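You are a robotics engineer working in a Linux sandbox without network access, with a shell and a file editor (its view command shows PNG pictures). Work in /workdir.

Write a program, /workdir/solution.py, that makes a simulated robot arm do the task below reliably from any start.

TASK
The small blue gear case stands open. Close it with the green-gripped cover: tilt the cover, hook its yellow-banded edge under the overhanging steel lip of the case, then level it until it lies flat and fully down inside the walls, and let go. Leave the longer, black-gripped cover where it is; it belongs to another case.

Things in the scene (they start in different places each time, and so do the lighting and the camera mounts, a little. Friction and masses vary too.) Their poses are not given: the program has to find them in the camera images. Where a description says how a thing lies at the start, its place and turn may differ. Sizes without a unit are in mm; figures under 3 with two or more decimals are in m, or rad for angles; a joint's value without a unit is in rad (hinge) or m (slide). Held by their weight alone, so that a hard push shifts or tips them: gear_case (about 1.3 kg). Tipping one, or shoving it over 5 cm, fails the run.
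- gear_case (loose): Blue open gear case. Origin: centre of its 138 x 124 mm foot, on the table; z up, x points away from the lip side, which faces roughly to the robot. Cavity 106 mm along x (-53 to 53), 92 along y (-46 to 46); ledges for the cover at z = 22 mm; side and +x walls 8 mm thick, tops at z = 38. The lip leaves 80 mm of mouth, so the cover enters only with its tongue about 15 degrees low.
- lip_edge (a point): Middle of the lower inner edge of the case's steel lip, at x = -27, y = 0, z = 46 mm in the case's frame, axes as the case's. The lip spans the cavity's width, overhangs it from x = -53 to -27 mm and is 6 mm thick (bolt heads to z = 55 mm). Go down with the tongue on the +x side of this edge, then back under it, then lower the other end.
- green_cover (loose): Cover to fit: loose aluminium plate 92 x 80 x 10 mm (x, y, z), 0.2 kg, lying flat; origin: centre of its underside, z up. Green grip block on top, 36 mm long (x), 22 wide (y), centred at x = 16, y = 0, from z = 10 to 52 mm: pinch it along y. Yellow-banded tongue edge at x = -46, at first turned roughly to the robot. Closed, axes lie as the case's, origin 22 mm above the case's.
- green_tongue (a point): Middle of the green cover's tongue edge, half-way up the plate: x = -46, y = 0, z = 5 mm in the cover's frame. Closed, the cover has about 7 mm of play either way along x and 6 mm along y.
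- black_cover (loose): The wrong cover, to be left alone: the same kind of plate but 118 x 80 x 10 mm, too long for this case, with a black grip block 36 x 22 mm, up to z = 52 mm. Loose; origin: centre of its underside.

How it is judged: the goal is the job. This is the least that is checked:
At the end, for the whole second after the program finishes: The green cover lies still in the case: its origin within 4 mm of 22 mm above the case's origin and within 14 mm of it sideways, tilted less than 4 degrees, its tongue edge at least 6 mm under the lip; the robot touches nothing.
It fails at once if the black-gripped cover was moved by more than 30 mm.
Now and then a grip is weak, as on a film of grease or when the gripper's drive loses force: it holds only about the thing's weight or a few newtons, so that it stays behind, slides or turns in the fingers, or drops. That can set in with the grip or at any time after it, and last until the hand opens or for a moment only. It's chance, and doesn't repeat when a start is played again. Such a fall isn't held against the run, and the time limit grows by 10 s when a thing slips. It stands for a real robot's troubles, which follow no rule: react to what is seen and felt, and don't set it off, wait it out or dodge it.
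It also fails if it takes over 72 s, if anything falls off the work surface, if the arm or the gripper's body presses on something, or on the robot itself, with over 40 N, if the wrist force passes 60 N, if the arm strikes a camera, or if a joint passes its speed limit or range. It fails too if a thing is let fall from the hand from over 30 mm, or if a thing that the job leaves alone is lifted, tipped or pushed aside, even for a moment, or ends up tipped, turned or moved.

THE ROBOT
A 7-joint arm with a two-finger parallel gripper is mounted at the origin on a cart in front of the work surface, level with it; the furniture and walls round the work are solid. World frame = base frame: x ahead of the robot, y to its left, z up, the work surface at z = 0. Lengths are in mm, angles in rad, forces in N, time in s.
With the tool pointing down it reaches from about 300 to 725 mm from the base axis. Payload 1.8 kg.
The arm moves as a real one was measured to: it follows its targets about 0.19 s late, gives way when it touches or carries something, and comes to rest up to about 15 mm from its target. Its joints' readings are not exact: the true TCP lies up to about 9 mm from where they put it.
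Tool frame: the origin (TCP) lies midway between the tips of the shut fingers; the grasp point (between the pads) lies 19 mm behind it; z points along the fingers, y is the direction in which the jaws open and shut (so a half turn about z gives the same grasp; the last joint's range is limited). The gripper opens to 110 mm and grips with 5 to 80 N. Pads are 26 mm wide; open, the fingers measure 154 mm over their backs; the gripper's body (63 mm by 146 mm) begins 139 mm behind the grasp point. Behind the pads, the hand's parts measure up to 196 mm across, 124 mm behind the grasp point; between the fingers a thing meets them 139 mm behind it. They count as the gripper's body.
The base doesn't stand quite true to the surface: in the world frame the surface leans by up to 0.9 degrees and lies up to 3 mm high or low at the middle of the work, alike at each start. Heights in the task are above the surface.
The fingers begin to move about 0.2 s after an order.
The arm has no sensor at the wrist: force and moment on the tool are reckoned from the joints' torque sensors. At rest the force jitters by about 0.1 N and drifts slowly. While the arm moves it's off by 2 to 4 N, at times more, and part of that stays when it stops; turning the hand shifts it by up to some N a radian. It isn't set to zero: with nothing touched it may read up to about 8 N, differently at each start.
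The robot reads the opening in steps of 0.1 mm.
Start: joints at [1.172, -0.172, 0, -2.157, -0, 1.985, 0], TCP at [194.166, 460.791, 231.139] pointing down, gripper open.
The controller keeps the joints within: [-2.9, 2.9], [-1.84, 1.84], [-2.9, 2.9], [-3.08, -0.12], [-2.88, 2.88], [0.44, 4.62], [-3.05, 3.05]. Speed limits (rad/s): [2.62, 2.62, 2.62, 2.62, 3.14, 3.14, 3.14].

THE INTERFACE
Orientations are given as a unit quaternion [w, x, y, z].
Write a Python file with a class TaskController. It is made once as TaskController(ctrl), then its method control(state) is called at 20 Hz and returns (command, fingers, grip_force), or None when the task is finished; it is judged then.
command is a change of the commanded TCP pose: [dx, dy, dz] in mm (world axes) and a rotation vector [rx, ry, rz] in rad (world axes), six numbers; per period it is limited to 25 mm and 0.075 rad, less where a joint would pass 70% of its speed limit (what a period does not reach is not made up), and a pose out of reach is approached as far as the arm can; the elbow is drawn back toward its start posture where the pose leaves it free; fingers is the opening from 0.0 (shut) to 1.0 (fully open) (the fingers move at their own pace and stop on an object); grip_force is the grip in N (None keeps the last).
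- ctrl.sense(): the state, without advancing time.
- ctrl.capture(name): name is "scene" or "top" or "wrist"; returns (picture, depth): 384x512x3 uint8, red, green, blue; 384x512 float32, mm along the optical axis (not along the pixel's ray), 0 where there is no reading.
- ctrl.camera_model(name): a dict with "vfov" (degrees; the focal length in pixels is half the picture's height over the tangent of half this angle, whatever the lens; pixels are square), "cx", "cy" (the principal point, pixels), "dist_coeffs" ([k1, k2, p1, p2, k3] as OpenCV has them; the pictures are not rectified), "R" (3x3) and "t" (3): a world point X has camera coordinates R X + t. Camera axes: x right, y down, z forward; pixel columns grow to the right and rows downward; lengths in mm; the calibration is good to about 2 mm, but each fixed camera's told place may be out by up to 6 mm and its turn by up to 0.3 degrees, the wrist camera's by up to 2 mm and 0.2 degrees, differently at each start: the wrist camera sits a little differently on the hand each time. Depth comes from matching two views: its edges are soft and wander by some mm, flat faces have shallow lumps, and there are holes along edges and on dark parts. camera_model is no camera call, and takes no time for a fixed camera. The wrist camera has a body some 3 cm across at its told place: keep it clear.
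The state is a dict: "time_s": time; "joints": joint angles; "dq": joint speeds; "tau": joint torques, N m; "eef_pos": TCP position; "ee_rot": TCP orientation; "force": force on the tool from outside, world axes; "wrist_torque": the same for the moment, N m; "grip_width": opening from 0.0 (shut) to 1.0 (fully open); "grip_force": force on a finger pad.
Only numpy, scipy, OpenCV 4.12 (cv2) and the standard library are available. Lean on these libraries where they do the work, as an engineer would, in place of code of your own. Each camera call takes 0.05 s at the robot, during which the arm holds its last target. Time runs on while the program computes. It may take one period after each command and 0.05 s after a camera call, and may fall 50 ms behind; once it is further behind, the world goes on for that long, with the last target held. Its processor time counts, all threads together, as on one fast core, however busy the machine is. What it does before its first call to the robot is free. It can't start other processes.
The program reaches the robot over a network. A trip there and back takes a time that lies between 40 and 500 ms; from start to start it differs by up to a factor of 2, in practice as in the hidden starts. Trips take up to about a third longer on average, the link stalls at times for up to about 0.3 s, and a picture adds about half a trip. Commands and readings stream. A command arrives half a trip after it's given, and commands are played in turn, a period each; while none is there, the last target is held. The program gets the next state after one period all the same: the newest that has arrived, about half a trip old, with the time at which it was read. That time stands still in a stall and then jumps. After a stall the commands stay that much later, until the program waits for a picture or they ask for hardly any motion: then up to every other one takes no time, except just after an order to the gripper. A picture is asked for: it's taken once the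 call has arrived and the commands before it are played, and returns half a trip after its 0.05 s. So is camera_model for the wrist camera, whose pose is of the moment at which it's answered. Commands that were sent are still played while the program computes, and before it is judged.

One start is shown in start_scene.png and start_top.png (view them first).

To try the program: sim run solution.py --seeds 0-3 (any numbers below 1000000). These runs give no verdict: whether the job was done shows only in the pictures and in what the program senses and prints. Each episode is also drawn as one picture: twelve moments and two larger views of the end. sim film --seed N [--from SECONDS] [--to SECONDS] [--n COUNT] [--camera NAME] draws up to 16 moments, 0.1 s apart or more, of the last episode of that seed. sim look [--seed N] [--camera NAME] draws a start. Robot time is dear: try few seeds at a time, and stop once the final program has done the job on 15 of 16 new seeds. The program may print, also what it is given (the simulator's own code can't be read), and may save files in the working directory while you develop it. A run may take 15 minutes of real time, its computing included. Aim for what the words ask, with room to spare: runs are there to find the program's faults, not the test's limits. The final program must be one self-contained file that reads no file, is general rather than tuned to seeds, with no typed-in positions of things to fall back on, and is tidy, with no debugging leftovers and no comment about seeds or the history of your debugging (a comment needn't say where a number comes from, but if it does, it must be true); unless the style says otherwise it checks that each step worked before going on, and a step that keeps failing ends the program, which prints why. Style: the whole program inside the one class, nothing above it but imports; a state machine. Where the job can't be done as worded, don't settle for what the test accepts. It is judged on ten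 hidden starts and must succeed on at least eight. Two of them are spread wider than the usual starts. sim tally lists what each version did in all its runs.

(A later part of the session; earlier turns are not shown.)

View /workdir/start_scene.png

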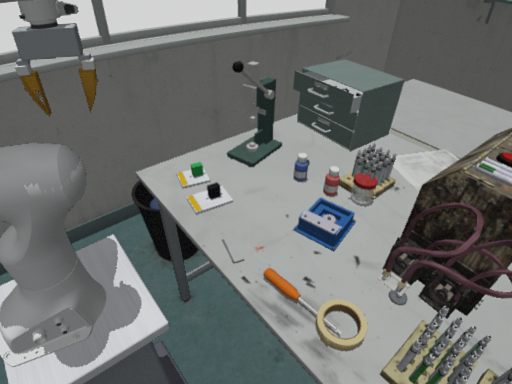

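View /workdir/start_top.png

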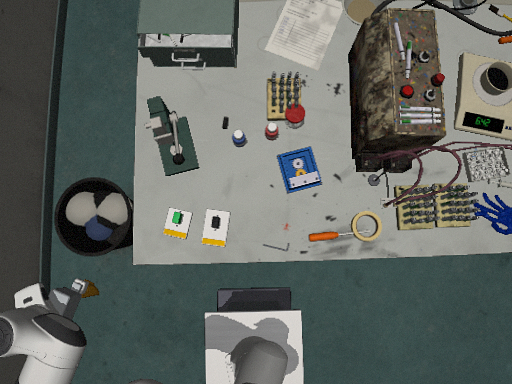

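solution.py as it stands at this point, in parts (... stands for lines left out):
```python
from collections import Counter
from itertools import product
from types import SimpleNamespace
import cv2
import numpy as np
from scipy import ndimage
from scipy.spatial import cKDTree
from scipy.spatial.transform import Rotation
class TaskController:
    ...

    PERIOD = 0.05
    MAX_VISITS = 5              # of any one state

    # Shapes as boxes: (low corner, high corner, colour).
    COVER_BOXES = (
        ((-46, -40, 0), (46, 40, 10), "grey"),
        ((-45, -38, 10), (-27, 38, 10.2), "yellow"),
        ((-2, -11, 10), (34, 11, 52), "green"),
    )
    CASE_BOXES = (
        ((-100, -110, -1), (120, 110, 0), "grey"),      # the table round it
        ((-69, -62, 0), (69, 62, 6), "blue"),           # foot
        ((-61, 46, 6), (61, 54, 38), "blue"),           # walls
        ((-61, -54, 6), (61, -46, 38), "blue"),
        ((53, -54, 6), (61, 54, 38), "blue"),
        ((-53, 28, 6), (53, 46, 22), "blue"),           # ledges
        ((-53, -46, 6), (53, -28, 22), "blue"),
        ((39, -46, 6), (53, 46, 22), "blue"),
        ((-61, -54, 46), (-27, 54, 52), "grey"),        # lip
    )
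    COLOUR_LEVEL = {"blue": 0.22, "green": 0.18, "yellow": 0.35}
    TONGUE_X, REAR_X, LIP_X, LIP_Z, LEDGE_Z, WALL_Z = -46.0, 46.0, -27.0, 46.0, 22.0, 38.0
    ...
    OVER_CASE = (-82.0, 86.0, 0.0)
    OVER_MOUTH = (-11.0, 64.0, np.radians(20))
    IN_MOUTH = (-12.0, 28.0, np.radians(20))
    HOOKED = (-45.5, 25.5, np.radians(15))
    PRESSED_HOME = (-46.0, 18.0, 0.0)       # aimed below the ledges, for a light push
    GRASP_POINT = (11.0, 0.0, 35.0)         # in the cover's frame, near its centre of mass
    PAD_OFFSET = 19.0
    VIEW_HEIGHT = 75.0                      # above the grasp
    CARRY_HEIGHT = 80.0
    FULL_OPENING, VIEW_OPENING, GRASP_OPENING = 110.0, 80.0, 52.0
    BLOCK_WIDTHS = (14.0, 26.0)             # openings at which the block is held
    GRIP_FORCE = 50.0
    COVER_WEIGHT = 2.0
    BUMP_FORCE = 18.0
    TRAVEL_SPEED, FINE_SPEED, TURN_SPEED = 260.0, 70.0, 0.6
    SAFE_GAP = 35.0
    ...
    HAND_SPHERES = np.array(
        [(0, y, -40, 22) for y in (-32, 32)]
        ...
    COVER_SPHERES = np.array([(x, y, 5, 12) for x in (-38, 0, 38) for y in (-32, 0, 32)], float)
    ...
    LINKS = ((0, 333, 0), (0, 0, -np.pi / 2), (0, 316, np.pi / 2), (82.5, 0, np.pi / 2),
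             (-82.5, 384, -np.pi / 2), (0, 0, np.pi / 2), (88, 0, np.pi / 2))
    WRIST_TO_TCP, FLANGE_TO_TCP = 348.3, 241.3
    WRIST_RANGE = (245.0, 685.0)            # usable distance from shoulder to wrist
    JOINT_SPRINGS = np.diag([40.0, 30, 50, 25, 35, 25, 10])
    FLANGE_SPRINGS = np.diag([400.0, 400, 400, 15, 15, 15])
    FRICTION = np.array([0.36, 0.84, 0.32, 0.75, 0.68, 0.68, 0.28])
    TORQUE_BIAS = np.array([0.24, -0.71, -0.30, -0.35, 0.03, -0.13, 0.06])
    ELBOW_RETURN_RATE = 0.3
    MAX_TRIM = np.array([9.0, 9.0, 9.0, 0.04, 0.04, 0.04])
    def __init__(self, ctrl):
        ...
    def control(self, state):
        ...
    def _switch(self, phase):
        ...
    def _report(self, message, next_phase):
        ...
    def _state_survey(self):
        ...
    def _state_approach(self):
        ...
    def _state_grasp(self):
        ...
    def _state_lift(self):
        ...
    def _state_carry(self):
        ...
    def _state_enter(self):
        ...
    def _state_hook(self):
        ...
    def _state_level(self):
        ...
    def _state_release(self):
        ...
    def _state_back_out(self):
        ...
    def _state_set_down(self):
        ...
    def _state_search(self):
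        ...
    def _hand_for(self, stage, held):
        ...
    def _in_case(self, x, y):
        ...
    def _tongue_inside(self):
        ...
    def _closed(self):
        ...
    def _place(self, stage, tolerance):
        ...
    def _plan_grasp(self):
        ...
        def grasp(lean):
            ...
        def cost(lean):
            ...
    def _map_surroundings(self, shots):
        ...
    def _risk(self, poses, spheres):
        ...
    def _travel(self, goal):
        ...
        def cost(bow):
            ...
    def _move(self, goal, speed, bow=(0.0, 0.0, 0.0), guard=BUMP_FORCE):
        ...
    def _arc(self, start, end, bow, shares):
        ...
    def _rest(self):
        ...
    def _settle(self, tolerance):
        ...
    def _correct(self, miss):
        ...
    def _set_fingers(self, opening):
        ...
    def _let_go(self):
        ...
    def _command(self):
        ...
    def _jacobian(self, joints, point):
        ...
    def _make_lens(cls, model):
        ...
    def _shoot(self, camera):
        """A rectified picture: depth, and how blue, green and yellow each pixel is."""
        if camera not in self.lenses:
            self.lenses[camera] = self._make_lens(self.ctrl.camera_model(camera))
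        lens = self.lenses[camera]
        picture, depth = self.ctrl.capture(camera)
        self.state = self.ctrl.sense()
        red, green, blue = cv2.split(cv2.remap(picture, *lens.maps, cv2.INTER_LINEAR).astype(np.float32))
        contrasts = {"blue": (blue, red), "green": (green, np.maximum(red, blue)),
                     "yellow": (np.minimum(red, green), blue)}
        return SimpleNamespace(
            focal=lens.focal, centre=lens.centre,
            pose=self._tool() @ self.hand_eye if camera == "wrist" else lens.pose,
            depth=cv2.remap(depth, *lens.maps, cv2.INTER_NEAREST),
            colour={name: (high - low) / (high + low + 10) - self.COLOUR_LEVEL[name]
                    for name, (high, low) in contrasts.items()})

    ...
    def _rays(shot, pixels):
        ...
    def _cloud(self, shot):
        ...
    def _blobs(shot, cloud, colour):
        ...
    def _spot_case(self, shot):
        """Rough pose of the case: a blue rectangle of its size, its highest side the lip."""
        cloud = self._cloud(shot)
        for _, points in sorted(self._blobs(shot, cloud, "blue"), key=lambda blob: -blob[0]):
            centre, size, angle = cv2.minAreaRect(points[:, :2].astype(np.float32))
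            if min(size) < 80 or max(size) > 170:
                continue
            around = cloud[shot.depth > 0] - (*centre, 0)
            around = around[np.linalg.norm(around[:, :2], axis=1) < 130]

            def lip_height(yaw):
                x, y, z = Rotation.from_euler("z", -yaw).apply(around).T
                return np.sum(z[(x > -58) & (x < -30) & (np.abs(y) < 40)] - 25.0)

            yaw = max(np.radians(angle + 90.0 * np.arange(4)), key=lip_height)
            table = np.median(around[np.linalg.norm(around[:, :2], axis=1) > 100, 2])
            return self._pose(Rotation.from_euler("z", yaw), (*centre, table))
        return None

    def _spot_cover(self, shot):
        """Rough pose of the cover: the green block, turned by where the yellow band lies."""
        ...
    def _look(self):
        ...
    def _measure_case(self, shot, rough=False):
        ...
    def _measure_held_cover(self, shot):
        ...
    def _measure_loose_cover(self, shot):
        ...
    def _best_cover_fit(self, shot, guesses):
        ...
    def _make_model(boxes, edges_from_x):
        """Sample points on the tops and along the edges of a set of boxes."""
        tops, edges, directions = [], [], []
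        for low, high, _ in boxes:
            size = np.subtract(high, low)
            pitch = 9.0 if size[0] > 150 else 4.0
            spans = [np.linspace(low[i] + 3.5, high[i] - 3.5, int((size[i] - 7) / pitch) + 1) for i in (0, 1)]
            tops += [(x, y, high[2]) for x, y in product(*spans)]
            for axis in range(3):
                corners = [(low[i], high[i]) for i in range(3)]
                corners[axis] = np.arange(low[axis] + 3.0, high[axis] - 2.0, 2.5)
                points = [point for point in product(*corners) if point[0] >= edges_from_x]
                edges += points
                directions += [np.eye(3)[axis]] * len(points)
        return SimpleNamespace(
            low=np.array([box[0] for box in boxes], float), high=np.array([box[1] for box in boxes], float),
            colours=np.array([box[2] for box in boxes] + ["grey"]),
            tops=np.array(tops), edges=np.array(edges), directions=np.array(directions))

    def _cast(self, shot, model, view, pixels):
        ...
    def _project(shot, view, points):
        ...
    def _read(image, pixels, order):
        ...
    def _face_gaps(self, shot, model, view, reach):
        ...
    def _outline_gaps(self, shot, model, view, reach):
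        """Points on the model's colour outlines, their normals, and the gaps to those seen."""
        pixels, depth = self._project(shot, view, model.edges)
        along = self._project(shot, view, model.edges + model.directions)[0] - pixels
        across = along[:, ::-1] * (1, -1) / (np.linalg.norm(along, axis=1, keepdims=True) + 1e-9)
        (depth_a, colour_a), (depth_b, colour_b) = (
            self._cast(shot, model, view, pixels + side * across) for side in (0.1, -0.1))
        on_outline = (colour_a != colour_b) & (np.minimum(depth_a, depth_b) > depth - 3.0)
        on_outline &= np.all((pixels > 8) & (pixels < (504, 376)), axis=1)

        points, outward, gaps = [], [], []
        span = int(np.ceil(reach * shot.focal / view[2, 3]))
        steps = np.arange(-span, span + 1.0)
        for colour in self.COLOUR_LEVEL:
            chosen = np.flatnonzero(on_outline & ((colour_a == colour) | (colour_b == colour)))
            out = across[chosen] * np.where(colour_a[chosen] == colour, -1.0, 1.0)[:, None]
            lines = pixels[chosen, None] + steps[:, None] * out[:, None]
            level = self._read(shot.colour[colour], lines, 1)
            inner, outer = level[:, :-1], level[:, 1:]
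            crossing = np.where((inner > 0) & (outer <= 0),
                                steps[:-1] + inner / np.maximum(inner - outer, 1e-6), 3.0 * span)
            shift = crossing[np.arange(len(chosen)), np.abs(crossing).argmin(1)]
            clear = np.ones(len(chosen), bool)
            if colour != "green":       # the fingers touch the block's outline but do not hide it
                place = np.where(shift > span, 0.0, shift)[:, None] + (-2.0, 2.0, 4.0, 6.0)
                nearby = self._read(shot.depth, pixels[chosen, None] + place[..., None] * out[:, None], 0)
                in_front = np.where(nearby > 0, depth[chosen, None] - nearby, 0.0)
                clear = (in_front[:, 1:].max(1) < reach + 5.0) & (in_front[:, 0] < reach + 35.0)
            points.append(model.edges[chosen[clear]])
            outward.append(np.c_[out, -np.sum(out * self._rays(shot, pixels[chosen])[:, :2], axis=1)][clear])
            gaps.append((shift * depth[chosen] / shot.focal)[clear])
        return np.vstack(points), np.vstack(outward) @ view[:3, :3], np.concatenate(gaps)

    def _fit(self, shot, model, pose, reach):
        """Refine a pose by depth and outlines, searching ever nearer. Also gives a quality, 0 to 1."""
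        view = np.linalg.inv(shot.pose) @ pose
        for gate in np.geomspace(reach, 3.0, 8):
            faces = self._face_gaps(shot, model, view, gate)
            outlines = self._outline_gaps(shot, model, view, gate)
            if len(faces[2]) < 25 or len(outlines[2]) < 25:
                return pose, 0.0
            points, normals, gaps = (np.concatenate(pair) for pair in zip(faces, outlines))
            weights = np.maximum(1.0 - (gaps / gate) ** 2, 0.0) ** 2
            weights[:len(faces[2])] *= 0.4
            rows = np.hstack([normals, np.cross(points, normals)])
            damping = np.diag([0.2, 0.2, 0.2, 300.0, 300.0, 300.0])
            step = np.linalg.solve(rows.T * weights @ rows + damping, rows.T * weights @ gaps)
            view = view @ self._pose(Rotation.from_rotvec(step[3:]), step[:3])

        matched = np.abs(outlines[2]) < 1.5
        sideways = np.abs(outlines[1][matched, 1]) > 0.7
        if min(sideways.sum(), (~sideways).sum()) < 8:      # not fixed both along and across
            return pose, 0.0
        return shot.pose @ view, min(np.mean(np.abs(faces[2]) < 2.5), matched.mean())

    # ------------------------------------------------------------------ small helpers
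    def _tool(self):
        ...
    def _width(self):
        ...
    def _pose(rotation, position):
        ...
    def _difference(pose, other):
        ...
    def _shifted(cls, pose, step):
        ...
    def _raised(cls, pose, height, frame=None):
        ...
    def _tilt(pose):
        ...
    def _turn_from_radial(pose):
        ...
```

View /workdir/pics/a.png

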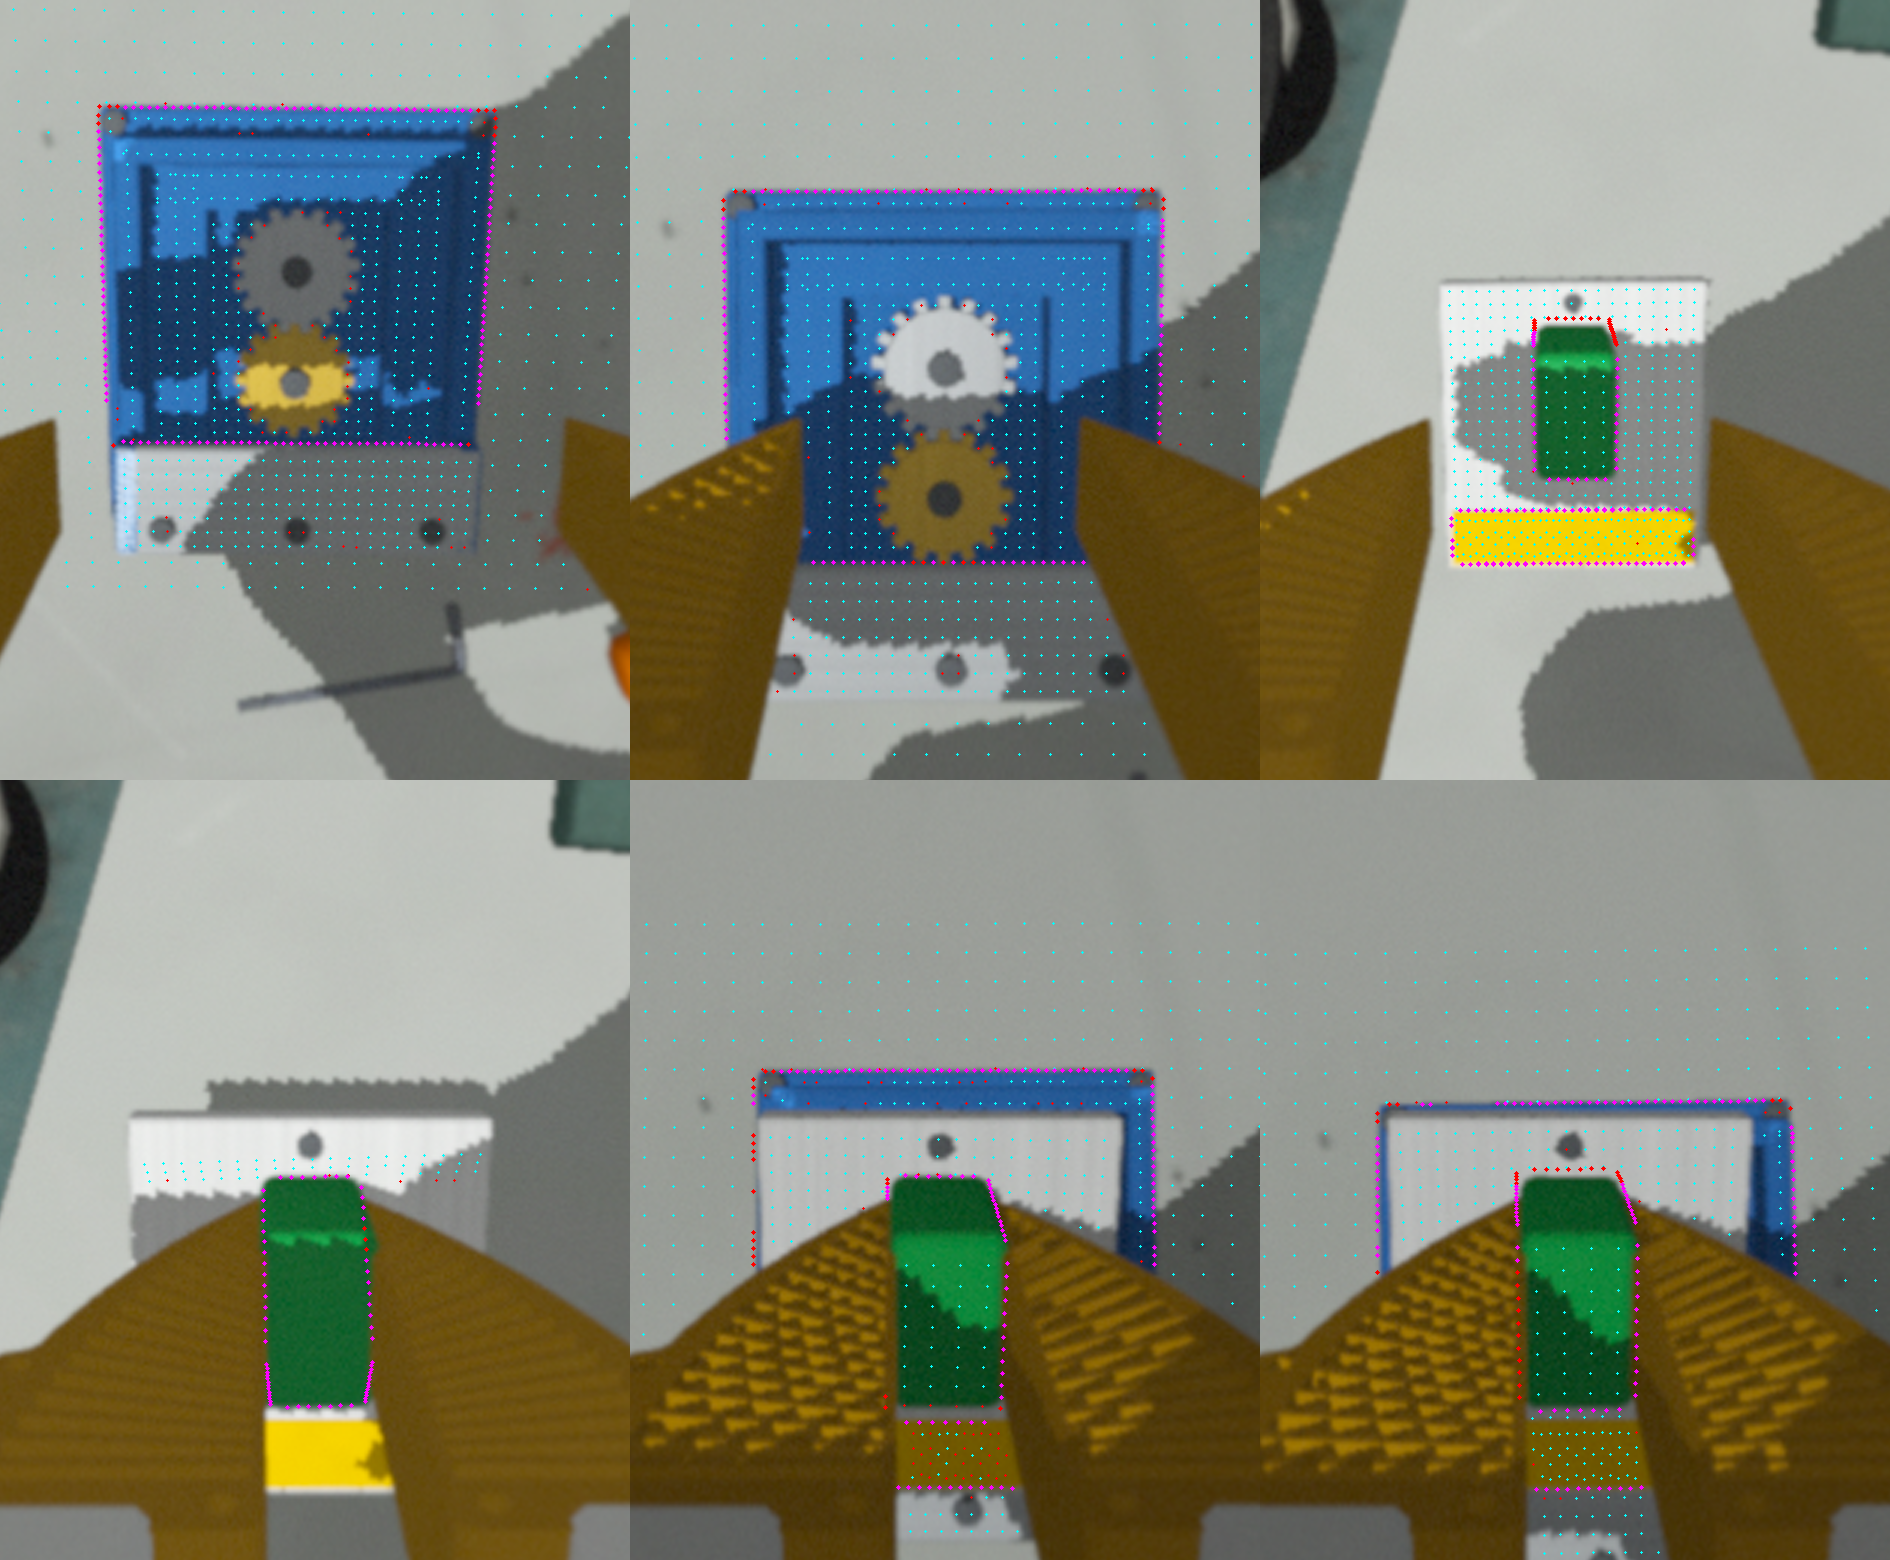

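```bash
cd /workdir; python3 - <<'E'
s=open('solution.py').read()
def rep(a,b):
    global s
    assert s.count(a)==1,a
    s=s.replace(a,b)
rep('''            colour={name: (high - low) / (high + low + 10) - self.COLOUR_LEVEL[name]
''','''            chroma={name: high - low for name, (high, low) in contrasts.items()},
            colour={name: (high - low) / (high + low + 10) - self.COLOUR_LEVEL[name]
''')
rep('''            clear = np.ones(len(chosen), bool)
            if colour != "green":       # the fingers touch the block's outline but do not hide it
                place = np.where(shift > span, 0.0, shift)[:, None] + (-2.0, 2.0, 4.0, 6.0)
                nearby = self._read(shot.depth, pixels[chosen, None] + place[..., None] * out[:, None], 0)
                in_front = np.where(nearby > 0, depth[chosen, None] - nearby, 0.0)
                clear = (in_front[:, 1:].max(1) < reach + 5.0) & (in_front[:, 0] < reach + 35.0)
''','''            edge = pixels[chosen] + np.where(shift > span, 0.0, shift)[:, None] * out

            # Chroma mixes linearly, so its area across the blur places the edge without bias.
            chroma = self._read(shot.chroma[colour], edge[:, None] + np.c_[-2.0:4.0] * out[:, None], 1)
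            share = (chroma - chroma[:, -1:]) / np.maximum(chroma[:, :1] - chroma[:, -1:], 1.0)
            shift += np.clip(share, 0.0, 1.0).sum(1) - 2.5

            clear = np.ones(len(chosen), bool)
            if colour != "green":       # the fingers touch the block's outline but do not hide it
                nearby = self._read(shot.depth, edge[:, None] + np.c_[[-2.0, 2.0, 4.0, 6.0]] * out[:, None], 0)
                in_front = np.where(nearby > 0, depth[chosen, None] - nearby, 0.0)
                clear = (in_front[:, 1:].max(1) < reach + 5.0) & (in_front[:, 0] < reach + 35.0)
''')
rep('''        matched = np.abs(outlines[2]) < 1.5
''','''        matched, level = np.abs(outlines[2]) < 1.5, np.abs(faces[2]) < 2.5
''')
rep('''        return shot.pose @ view, min(np.mean(np.abs(faces[2]) < 2.5), matched.mean())
''','''        quality = min(level.mean(), matched.mean())
        if "green" in model.colours:                        # nothing can hide the block's top
            top = model.high[:, 2].max()
            seen = np.sum(level & (faces[0][:, 2] == top)) / np.sum(model.tops[:, 2] == top)
            quality = min(quality, 0.2 + seen)
        return shot.pose @ view, quality
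''')
rep("pitch = 9.0 if size[0] > 150 else 4.0","pitch = max(4.0, size[0] / 20.0)")
rep('''            def lip_height(yaw):
                x, y, z = Rotation.from_euler("z", -yaw).apply(around).T
                return np.sum(z[(x > -58) & (x < -30) & (np.abs(y) < 40)] - 25.0)

            yaw = max(np.radians(angle + 90.0 * np.arange(4)), key=lip_height)
''','''            def lip_evidence(yaw):
                x, y, z = Rotation.from_euler("z", -yaw).apply(around).T
                heights = z[(x > -56) & (x < -32) & (np.abs(y) < 35)]
                facing_robot = np.cos(yaw - np.arctan2(centre[1], centre[0]))
                return heights.sum() / max(len(heights), 1) + 10.0 * facing_robot

            yaw = max(np.radians(angle + 90.0 * np.arange(4)), key=lip_evidence)
''')
open('solution.py','w').write(s)
E
python3 off.py
```

```text
[525.8 -48.    6.1] [  0.    0.  -16.4] [483.6 310.6   6.5] [ 0.   0.  15.5] 0.1135244369506836
scene [525.1 -49.2   4.4] [ 0.   0.  72.7] [471.5 307.4   4. ] [0.  0.  3.6]
0.09766840934753418
[494.2 313.5  22.5] [180.    0.   15.5]
case130
     fit q=0.93 86 ms
  case True [527.  -54.4   7. ] [ -0.4  -0.6 -16.4]
case85
     fit q=0.90 101 ms
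  case True [527.  -50.3   7.3] [ -0.1  -0.6 -16. ]
cov110
     fit q=0.90 32 ms
  cover [486.1 310.9   9.7] [-0.5 -1.  19.6]
{'bf': -0.32, 'br': -0.26, 'bl': -0.25, 'brt': -0.4, 'gf': -0.55, 'gr': -1.36, 'gl': -0.68, 'grt': -0.58}
cov70
     fit q=0.90 32 ms
  cover [485.  312.2   9.7] [-0.2 -0.7 19.7]
{'bf': -0.39, 'br': -0.23, 'brt': -0.01, 'gf': -0.92, 'gr': -1.13, 'gl': -0.65, 'grt': -0.74}
cov25
     fit q=0.90 33 ms
  cover [484.  313.2   9.7] [-0.2 -0.8 19.7]
{'bf': -0.3, 'br': -0.19, 'brt': -0.03, 'gf': -0.92, 'gr': -1.06, 'gl': -0.68, 'grt': -1.02}
cov22
     fit q=0.90 34 ms
  cover [483.9 313.4   9.9] [-0.2 -0.9 19.7]
{'bf': -0.25, 'br': -0.25, 'brt': -0.02, 'gf': -1.0, 'gr': -1.06, 'gl': -0.66, 'grt': -0.93}
grip
     fit q=0.87 29 ms
  held True [-17.1  -0.2  13.4] [-179.4    0.8   -0.6]
lift
     fit q=0.83 28 ms
  held True [-17.1  -0.2  13.6] [-179.3    0.7   -0.9]
over
     fit q=0.80 97 ms
  case True [527.4 -49.1   7.5] [ -0.   -0.6 -16. ]
     fit q=0.90 34 ms
  held True [-17.4  -0.3  13.5] [-179.3    0.7   -0.6]
over2
     fit q=0.92 117 ms
  case True [527.6 -48.7   7.2] [  0.   -0.5 -16.3]
     fit q=0.64 44 ms
     fit q=0.68 43 ms
     fit q=0.62 46 ms
     fit q=0.68 46 ms
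     fit q=0.67 45 ms
     fit q=0.63 47 ms
     fit q=0.68 44 ms
     fit q=0.76 45 ms
     fit q=0.00 5 ms
     fit q=0.00 6 ms
     fit q=0.00 6 ms
     fit q=0.23 36 ms
  held True [-17.1  -1.2  13.3] [-179.     0.5   -0.8]
```

```bash
cd /workdir; python3 - <<'E'
s=open('solution.py').read()
def rep(a,b):
    global s
    assert s.count(a)==1,a
    s=s.replace(a,b)
a=s.index("            around = cloud[shot.depth > 0] - (*centre, 0)"); b=s.index("            return self._pose(Rotation.from_euler(\"z\", yaw), (*centre, table))")
s=s[:a]+'''            around = cloud[(shot.depth > 0) & (shot.colour["blue"] < 0)] - (*centre, 0)
            distance = np.linalg.norm(around[:, :2], axis=1)
            table = np.median(around[(distance > 100) & (distance < 130), 2])
            lip = around[(distance < 70) & (np.abs(around[:, 2] - table - 48) < 14), :2]
            heading = -lip.mean(0) if len(lip) > 20 else centre
            yaw = max(np.radians(angle + 90.0 * np.arange(4)),
                      key=lambda turn: np.dot(heading, (np.cos(turn), np.sin(turn))))
'''+s[b:]
rep("a blue rectangle of its size, its highest side the lip.","a blue rectangle of its size, with the steel lip on one side.")
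rep('''((-2, -11, 10), (34, 11, 52), "green"),''','''((-1.1, -10.3, 10), (33.1, 10.3, 52), "green"),     # as it looks: its edges are rounded''')
rep('''((-45, -38, 10), (-27, 38, 10.2), "yellow")''','''((-44.7, -37.8, 10), (-27.3, 37.8, 10.2), "yellow")''')
open('solution.py','w').write(s)
E
python3 off.py | grep -v "^{" 
cat > devtail.py <<'E'


import pickle as _pk, os as _os, time as _tm
_Base = TaskController
def _fmt(T): return 'None' if T is None else '%s %s'%(T[:3,3].round(1),Rotation.from_matrix(T[:3,:3]).as_euler('xyz',degrees=True).round(1))
class _Spy:
    def __init__(s,c): s.c=c; s.shots=[]; s.models={}
    def sense(s): return s.c.sense()
    def camera_model(s,n): s.models[n]=s.c.camera_model(n); return s.models[n]
    def capture(s,n):
        r=s.c.capture(n); s.shots.append([n,r[0],r[1],dict(s.c.sense()),None]); return r
class TaskController(_Base):
    def __init__(s,ctrl):
        s.log=[]; s.q=[]; super().__init__(_Spy(ctrl))
    def control(s,st):
        r=super().control(st)
        s.log.append((dict(st),s.goal.copy(),s.target.copy(),s.phase))
        if r is None or (st['time_s']>70 and len(s.log)%60==0):
            _pk.dump((s.log,s.ctrl.shots,s.ctrl.models,s.hand_eye),open('/workdir/data/run_%d_%d.pkl'%tuple(s.case0[:2,3]),'wb'))
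            if r is None: print('file run_%d_%d'%tuple(s.case0[:2,3]))
        return r
    def _map_surroundings(s,shots):
        s.case0=s.case; print('trip %.2f case'%s.trip,_fmt(s.case),'cover',_fmt(s.cover)); super()._map_surroundings(shots)
    def _shoot(s,n):
        r=super()._shoot(n); s.ctrl.shots[-1][4]=(s.phase,s.case,s.cover,s.held); return r
    def _fit(s,shot,m,*a):
        r=super()._fit(shot,m,*a); s.q.append(('C' if m is s.case_model else 'g')+'%.2f'%r[1]); return r
    def _say(s):
        rel=np.linalg.inv(s.case)@s.cover; d=s._difference(s.goal,s._tool())
        print('%5.1f %-8s'%(s.state['time_s'],s.phase),'tongue',s._in_case(-46,0).round(1),Rotation.from_matrix(rel[:3,:3]).as_euler('xyz',degrees=True).round(1),'miss',d[:3].round(1),np.degrees(d[3:]).round(1),
          'held',None if s.held is None else (s.held[:3,3].round(1),round(Rotation.from_matrix(s.held[:3,:3]).as_euler('xyz',degrees=True)[1],1).item()),'case',s.case[:3,3].round(1),'w%.1f g%.0f'%(s._width(),s.state['grip_force']),'F',s.state['force'].round(0),' '.join(s.q)); s.q=[]
    def _measure_held_cover(s,shot):
        r=super()._measure_held_cover(shot); s._say(); return r
    def _measure_loose_cover(s,shot):
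        r=super()._measure_loose_cover(shot); print('%5.1f %-8s loose'%(s.state['time_s'],s.phase),_fmt(r),'| rel',_fmt(None if r is None else np.linalg.inv(s.case)@r),' '.join(s.q)); s.q=[]; return r
np.set_printoptions(suppress=True,linewidth=250)
E
cat > dev.sh <<'E'
cat solution.py devtail.py $2 > dev.py; sim run dev.py --seeds $1 | sed 's/array//g; s/  */ /g'
E
bash dev.sh 0-1
```

```text
[525.8 -48.    6.1] [  0.    0.  -16.4] [483.6 310.6   6.5] [ 0.   0.  15.5] 0.1294541358947754
scene [525.1 -49.2   4.4] [  0.    0.  -17.3] [471.5 307.4   4. ] [0.  0.  3.6]
0.10275888442993164
[494.2 313.5  22.5] [180.    0.   15.5]
case130
     fit q=0.93 88 ms
  case True [527.  -54.4   7. ] [ -0.4  -0.6 -16.4]
case85
     fit q=0.90 88 ms
  case True [527.  -50.3   7.3] [ -0.1  -0.6 -16. ]
cov110
     fit q=0.97 30 ms
  cover [486.  311.    9.7] [-0.4 -1.1 19.6]
cov70
     fit q=0.97 38 ms
  cover [485.  312.1   9.8] [-0.3 -0.8 19.8]
cov25
     fit q=0.98 34 ms
  cover [483.9 313.    9.7] [-0.3 -0.8 19.8]
cov22
     fit q=0.98 34 ms
  cover [483.8 313.2   9.9] [-0.2 -1.  19.9]
grip
     fit q=0.97 34 ms
  held True [-17.2   0.1  13.4] [-179.6    0.7   -0.9]
lift
     fit q=0.97 31 ms
  held True [-17.2   0.4  13.4] [-179.8    0.7   -1.1]
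over
     fit q=0.80 96 ms
  case True [527.4 -49.1   7.5] [ -0.   -0.6 -16. ]
     fit q=0.97 31 ms
  held True [-17.4  -0.   13.3] [-179.3    0.6   -0.9]
over2
     fit q=0.92 93 ms
  case True [527.6 -48.7   7.2] [  0.   -0.5 -16.3]
     fit q=0.98 37 ms
  held True [-17.4   0.2  13.3] [-179.5    0.6   -1. ]
seed 0: ran (29.23 s, 0.33 s of it while the program computed)
 peaks (forces smoothed over 0.04 s; joint_speed as a share of its limit): {'wrist_N': 2.08, 'joint_speed': 0.22}
 printed:
 trip 0.12 case [525.7 -48.1 6.3] [ 0. 0. -16.8] cover [481.7 310.1 6.6] [ 0. 0. 16.]
 4.6 approach loose [484.8 312. 9.6] [-0.1 -0.9 19.6] | rel [-143.4 332.8 3.3] [-0.1 -0.9 36.4] g0.98
 8.8 grasp tongue [-181.2 304.8 2.8] [ 0.2 -0.8 37.3] miss [ 0.1 -0.9 -1.7] [-0.3 -0.1 -0.4] held (([-12.3, 0.3, 17.6]), -0.1) case [525.7 -48.1 6.3] w20.5 g26 F [ 6. 0. -4.] C0.00 g0.97
 10.8 lift tongue [-180.1 308.2 81.3] [ 0.6 -1.1 37.7] miss [-1.6 -4.1 -3.8] [-0.8 -0. -0.6] held (([-12.1, 0.4, 17.5]), -0.0) case [525.7 -48.1 6.3] w20.5 g26 F [ 6. -0. -6.] C0.00 g0.96
 14.7 carry tongue [-77.7 -3.1 86.7] [-0.9 -0.8 1. ] miss [-3.3 2.8 -1.4] [ 1. 0.6 -0.7] held (([-12.1, 0.6, 17.4]), -0.2) case [525.7 -48.1 6.3] w20.5 g26 F [ 5. -3. -6.] g0.97
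 17.0 enter tongue [-6.1 -2.4 64.9] [ -0.1 -20.9 0.2] miss [-3.7 -0. -1.7] [ 0.4 0.4 -0.6] held (([-12.2, 0.1, 17.5]), 0.1) case [527.2 -49.1 7.2] w20.5 g26 F [ 6. -4. -5.] C0.91 C0.71 g0.98
 18.4 enter tongue [-8. -0.4 64.8] [ -0.2 -20.4 0.4] miss [-2.4 0.8 -1.2] [ 0.5 0.5 -0.4] held (([-12.2, 0. , 17.5]), -0.2) case [527.2 -49.1 7.2] w20.5 g26 F [ 6. -4. -5.] C0.00 g0.98
 20.3 enter tongue [-12. -2.2 28.2] [ -0.6 -20.3 0.1] miss [ 1.2 -0.1 -0.1] [ 0.2 0.1 -0.2] held (([-12.2, 0.3, 17.5]), -0.0) case [526.6 -47.3 6.9] w20.5 g26 F [ 7. -3. -2.] C0.80 g0.98
 22.3 hook tongue [-43.7 -1.4 27.2] [ -0.1 -14.9 0.2] miss [-2.2 2.3 -2. ] [ 0.5 0.5 -0.1] held (([-12.9, 0.2, 17.3]), -0.6) case [526.8 -47.9 7.1] w20.5 g26 F [ 7. -3. -4.] C0.86 g0.71 g0.87
 24.6 level tongue [-43.5 1.6 22.3] [0.1 0.2 0.6] miss [-3. 2. -3.7] [ 0.7 0.7 -0. ] held (([-13.3, 0.2, 16.7]), -1.8) case [526.7 -51.4 7. ] w20.5 g26 F [ 6. -5. -5.] C0.88 g0.96
 27.7 release loose [530.1 -52.4 29.1] [ -0.5 -0.8 -16.2] | rel [ 2.9 2.2 22. ] [-0.3 -0.1 0. ] C0.75 g0.95
 27.7 s, release: the cover is seated, its tongue 16 mm under the lip -> done
 file run_525_-48
seed 1: ran (28.61 s, 0.47 s of it while the program computed)
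 peaks (forces smoothed over 0.04 s; joint_speed as a share of its limit): {'wrist_N': 3.42, 'joint_speed': 0.34}
 printed:
 trip 0.12 case [601.4 -51.2 2.3] [ 0. 0. 15.2] cover [438.4 152.9 6.5] [ 0. 0. -13.]
 5.5 approach loose [449.5 147.8 9.6] [-0.1 -0.9 -9.3] | rel [-94.3 231.9 7.3] [ -0.1 -0.9 -24.5] g0.95
 8.8 grasp tongue [-138.4 253.3 6.2] [ 0.3 -0.8 -24.5] miss [1.3 0.6 0.5] [-0. -0.1 0.1] held (([-15.8, -2. , 14.7]), -4.9) case [601.4 -51.2 2.3] w19.9 g50 F [-6. -3. 1.] C0.00 g0.97
 10.8 lift tongue [-135. 251.7 81.4] [ -0.2 -1.3 -24.4] miss [-2.3 1. -2.2] [0.3 0.2 0.2] held (([-15.8, -1.8, 14.8]), -4.9) case [601.4 -51.2 2.3] w19.8 g50 F [-4. -3. -4.] C0.00 g0.97
 13.7 carry tongue [-80.7 0.6 84.3] [-0.1 -0.1 0.4] miss [-0.9 -1.3 1.6] [-0.1 0.1 0.1] held (([-15.8, -1.6, 14.9]), -4.9) case [601.4 -51.2 2.3] w19.8 g50 F [-4. -4. -3.] g0.97
 16.1 enter tongue [-13.4 3.7 64.1] [ 0.8 -19.6 -0.7] miss [ 2.8 -2.1 0.3] [-0.3 -0.4 -0.1] held (([-15.9, -1.8, 14.9]), -4.9) case [610.5 -61.8 8.7] w19.8 g50 F [-6. -4. -5.] C0.88 C0.00 g0.96
 17.4 enter tongue [-10.1 1.4 64.4] [ 0.5 -20.1 -0.6] miss [-0.7 -0.8 -0.3] [-0.2 0.1 0.3] held (([-15.8, -2.1, 14.8]), -5.0) case [610.5 -61.8 8.7] w19.8 g50 F [-6. -3. -4.] C0.00 g0.98
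 19.2 enter tongue [-12.6 -1.5 27.6] [ -0.7 -19.9 -1. ] miss [-0.8 0. 0.1] [-0. 0.1 0.1] held (([-15.9, -1.8, 14.8]), -5.1) case [611.4 -60.1 9. ] w19.8 g50 F [-4. -5. -5.] C0.71 g0.95
 20.9 hook tongue [-38.9 -2.3 25.4] [ 0. -16.2 0.9] miss [-4.8 -0.5 -0.5] [-0.2 0.7 -0. ] held (([-16. , -1.8, 14.9]), -4.7) case [609.9 -59.8 8.4] w19.8 g50 F [-4. -5. -5.] C0.88 g0.93
 22.2 hook tongue [-46.4 -0.5 25.5] [ 0.2 -14.6 -0.4] miss [0. 0.9 0.5] [ 0.1 0. -0.2] held (([-16.4, -2.1, 14.8]), -4.9) case [610. -59.6 8.2] w19.8 g50 F [-3. -3. -4.] C0.91 g0.96
 24.1 level tongue [-45. 2.9 22.1] [ 0.7 -0.2 1.2] miss [-0.4 -2.8 -4.4] [-0.7 0.4 -0.2] held (([-16.4, -1.7, 14.8]), -5.4) case [610.8 -61.1 8.3] w19.8 g50 F [-4. -3. -2.] C0.82 g0.92
 27.0 release loose [611.2 -59.2 30.8] [-0.6 -0.4 15.8] | rel [ 1. 1.4 22.5] [ 0.1 -0. -0.2] C0.70 g0.73 g0.72 g0.36 g0.72 g0.73 g0.73 g0.73 g0.36 g0.40 g0.72 g0.73 g0.73 g0.20 g0.73 g0.37
 27.0 s, release: the cover is seated, its tongue 18 mm under the lip -> done
 file run_601_-51
seed 0 drawn, picture: /workdir/pics/film_5_0.png
seed 1 drawn, picture: /workdir/pics/film_5_1.png
2 run
```

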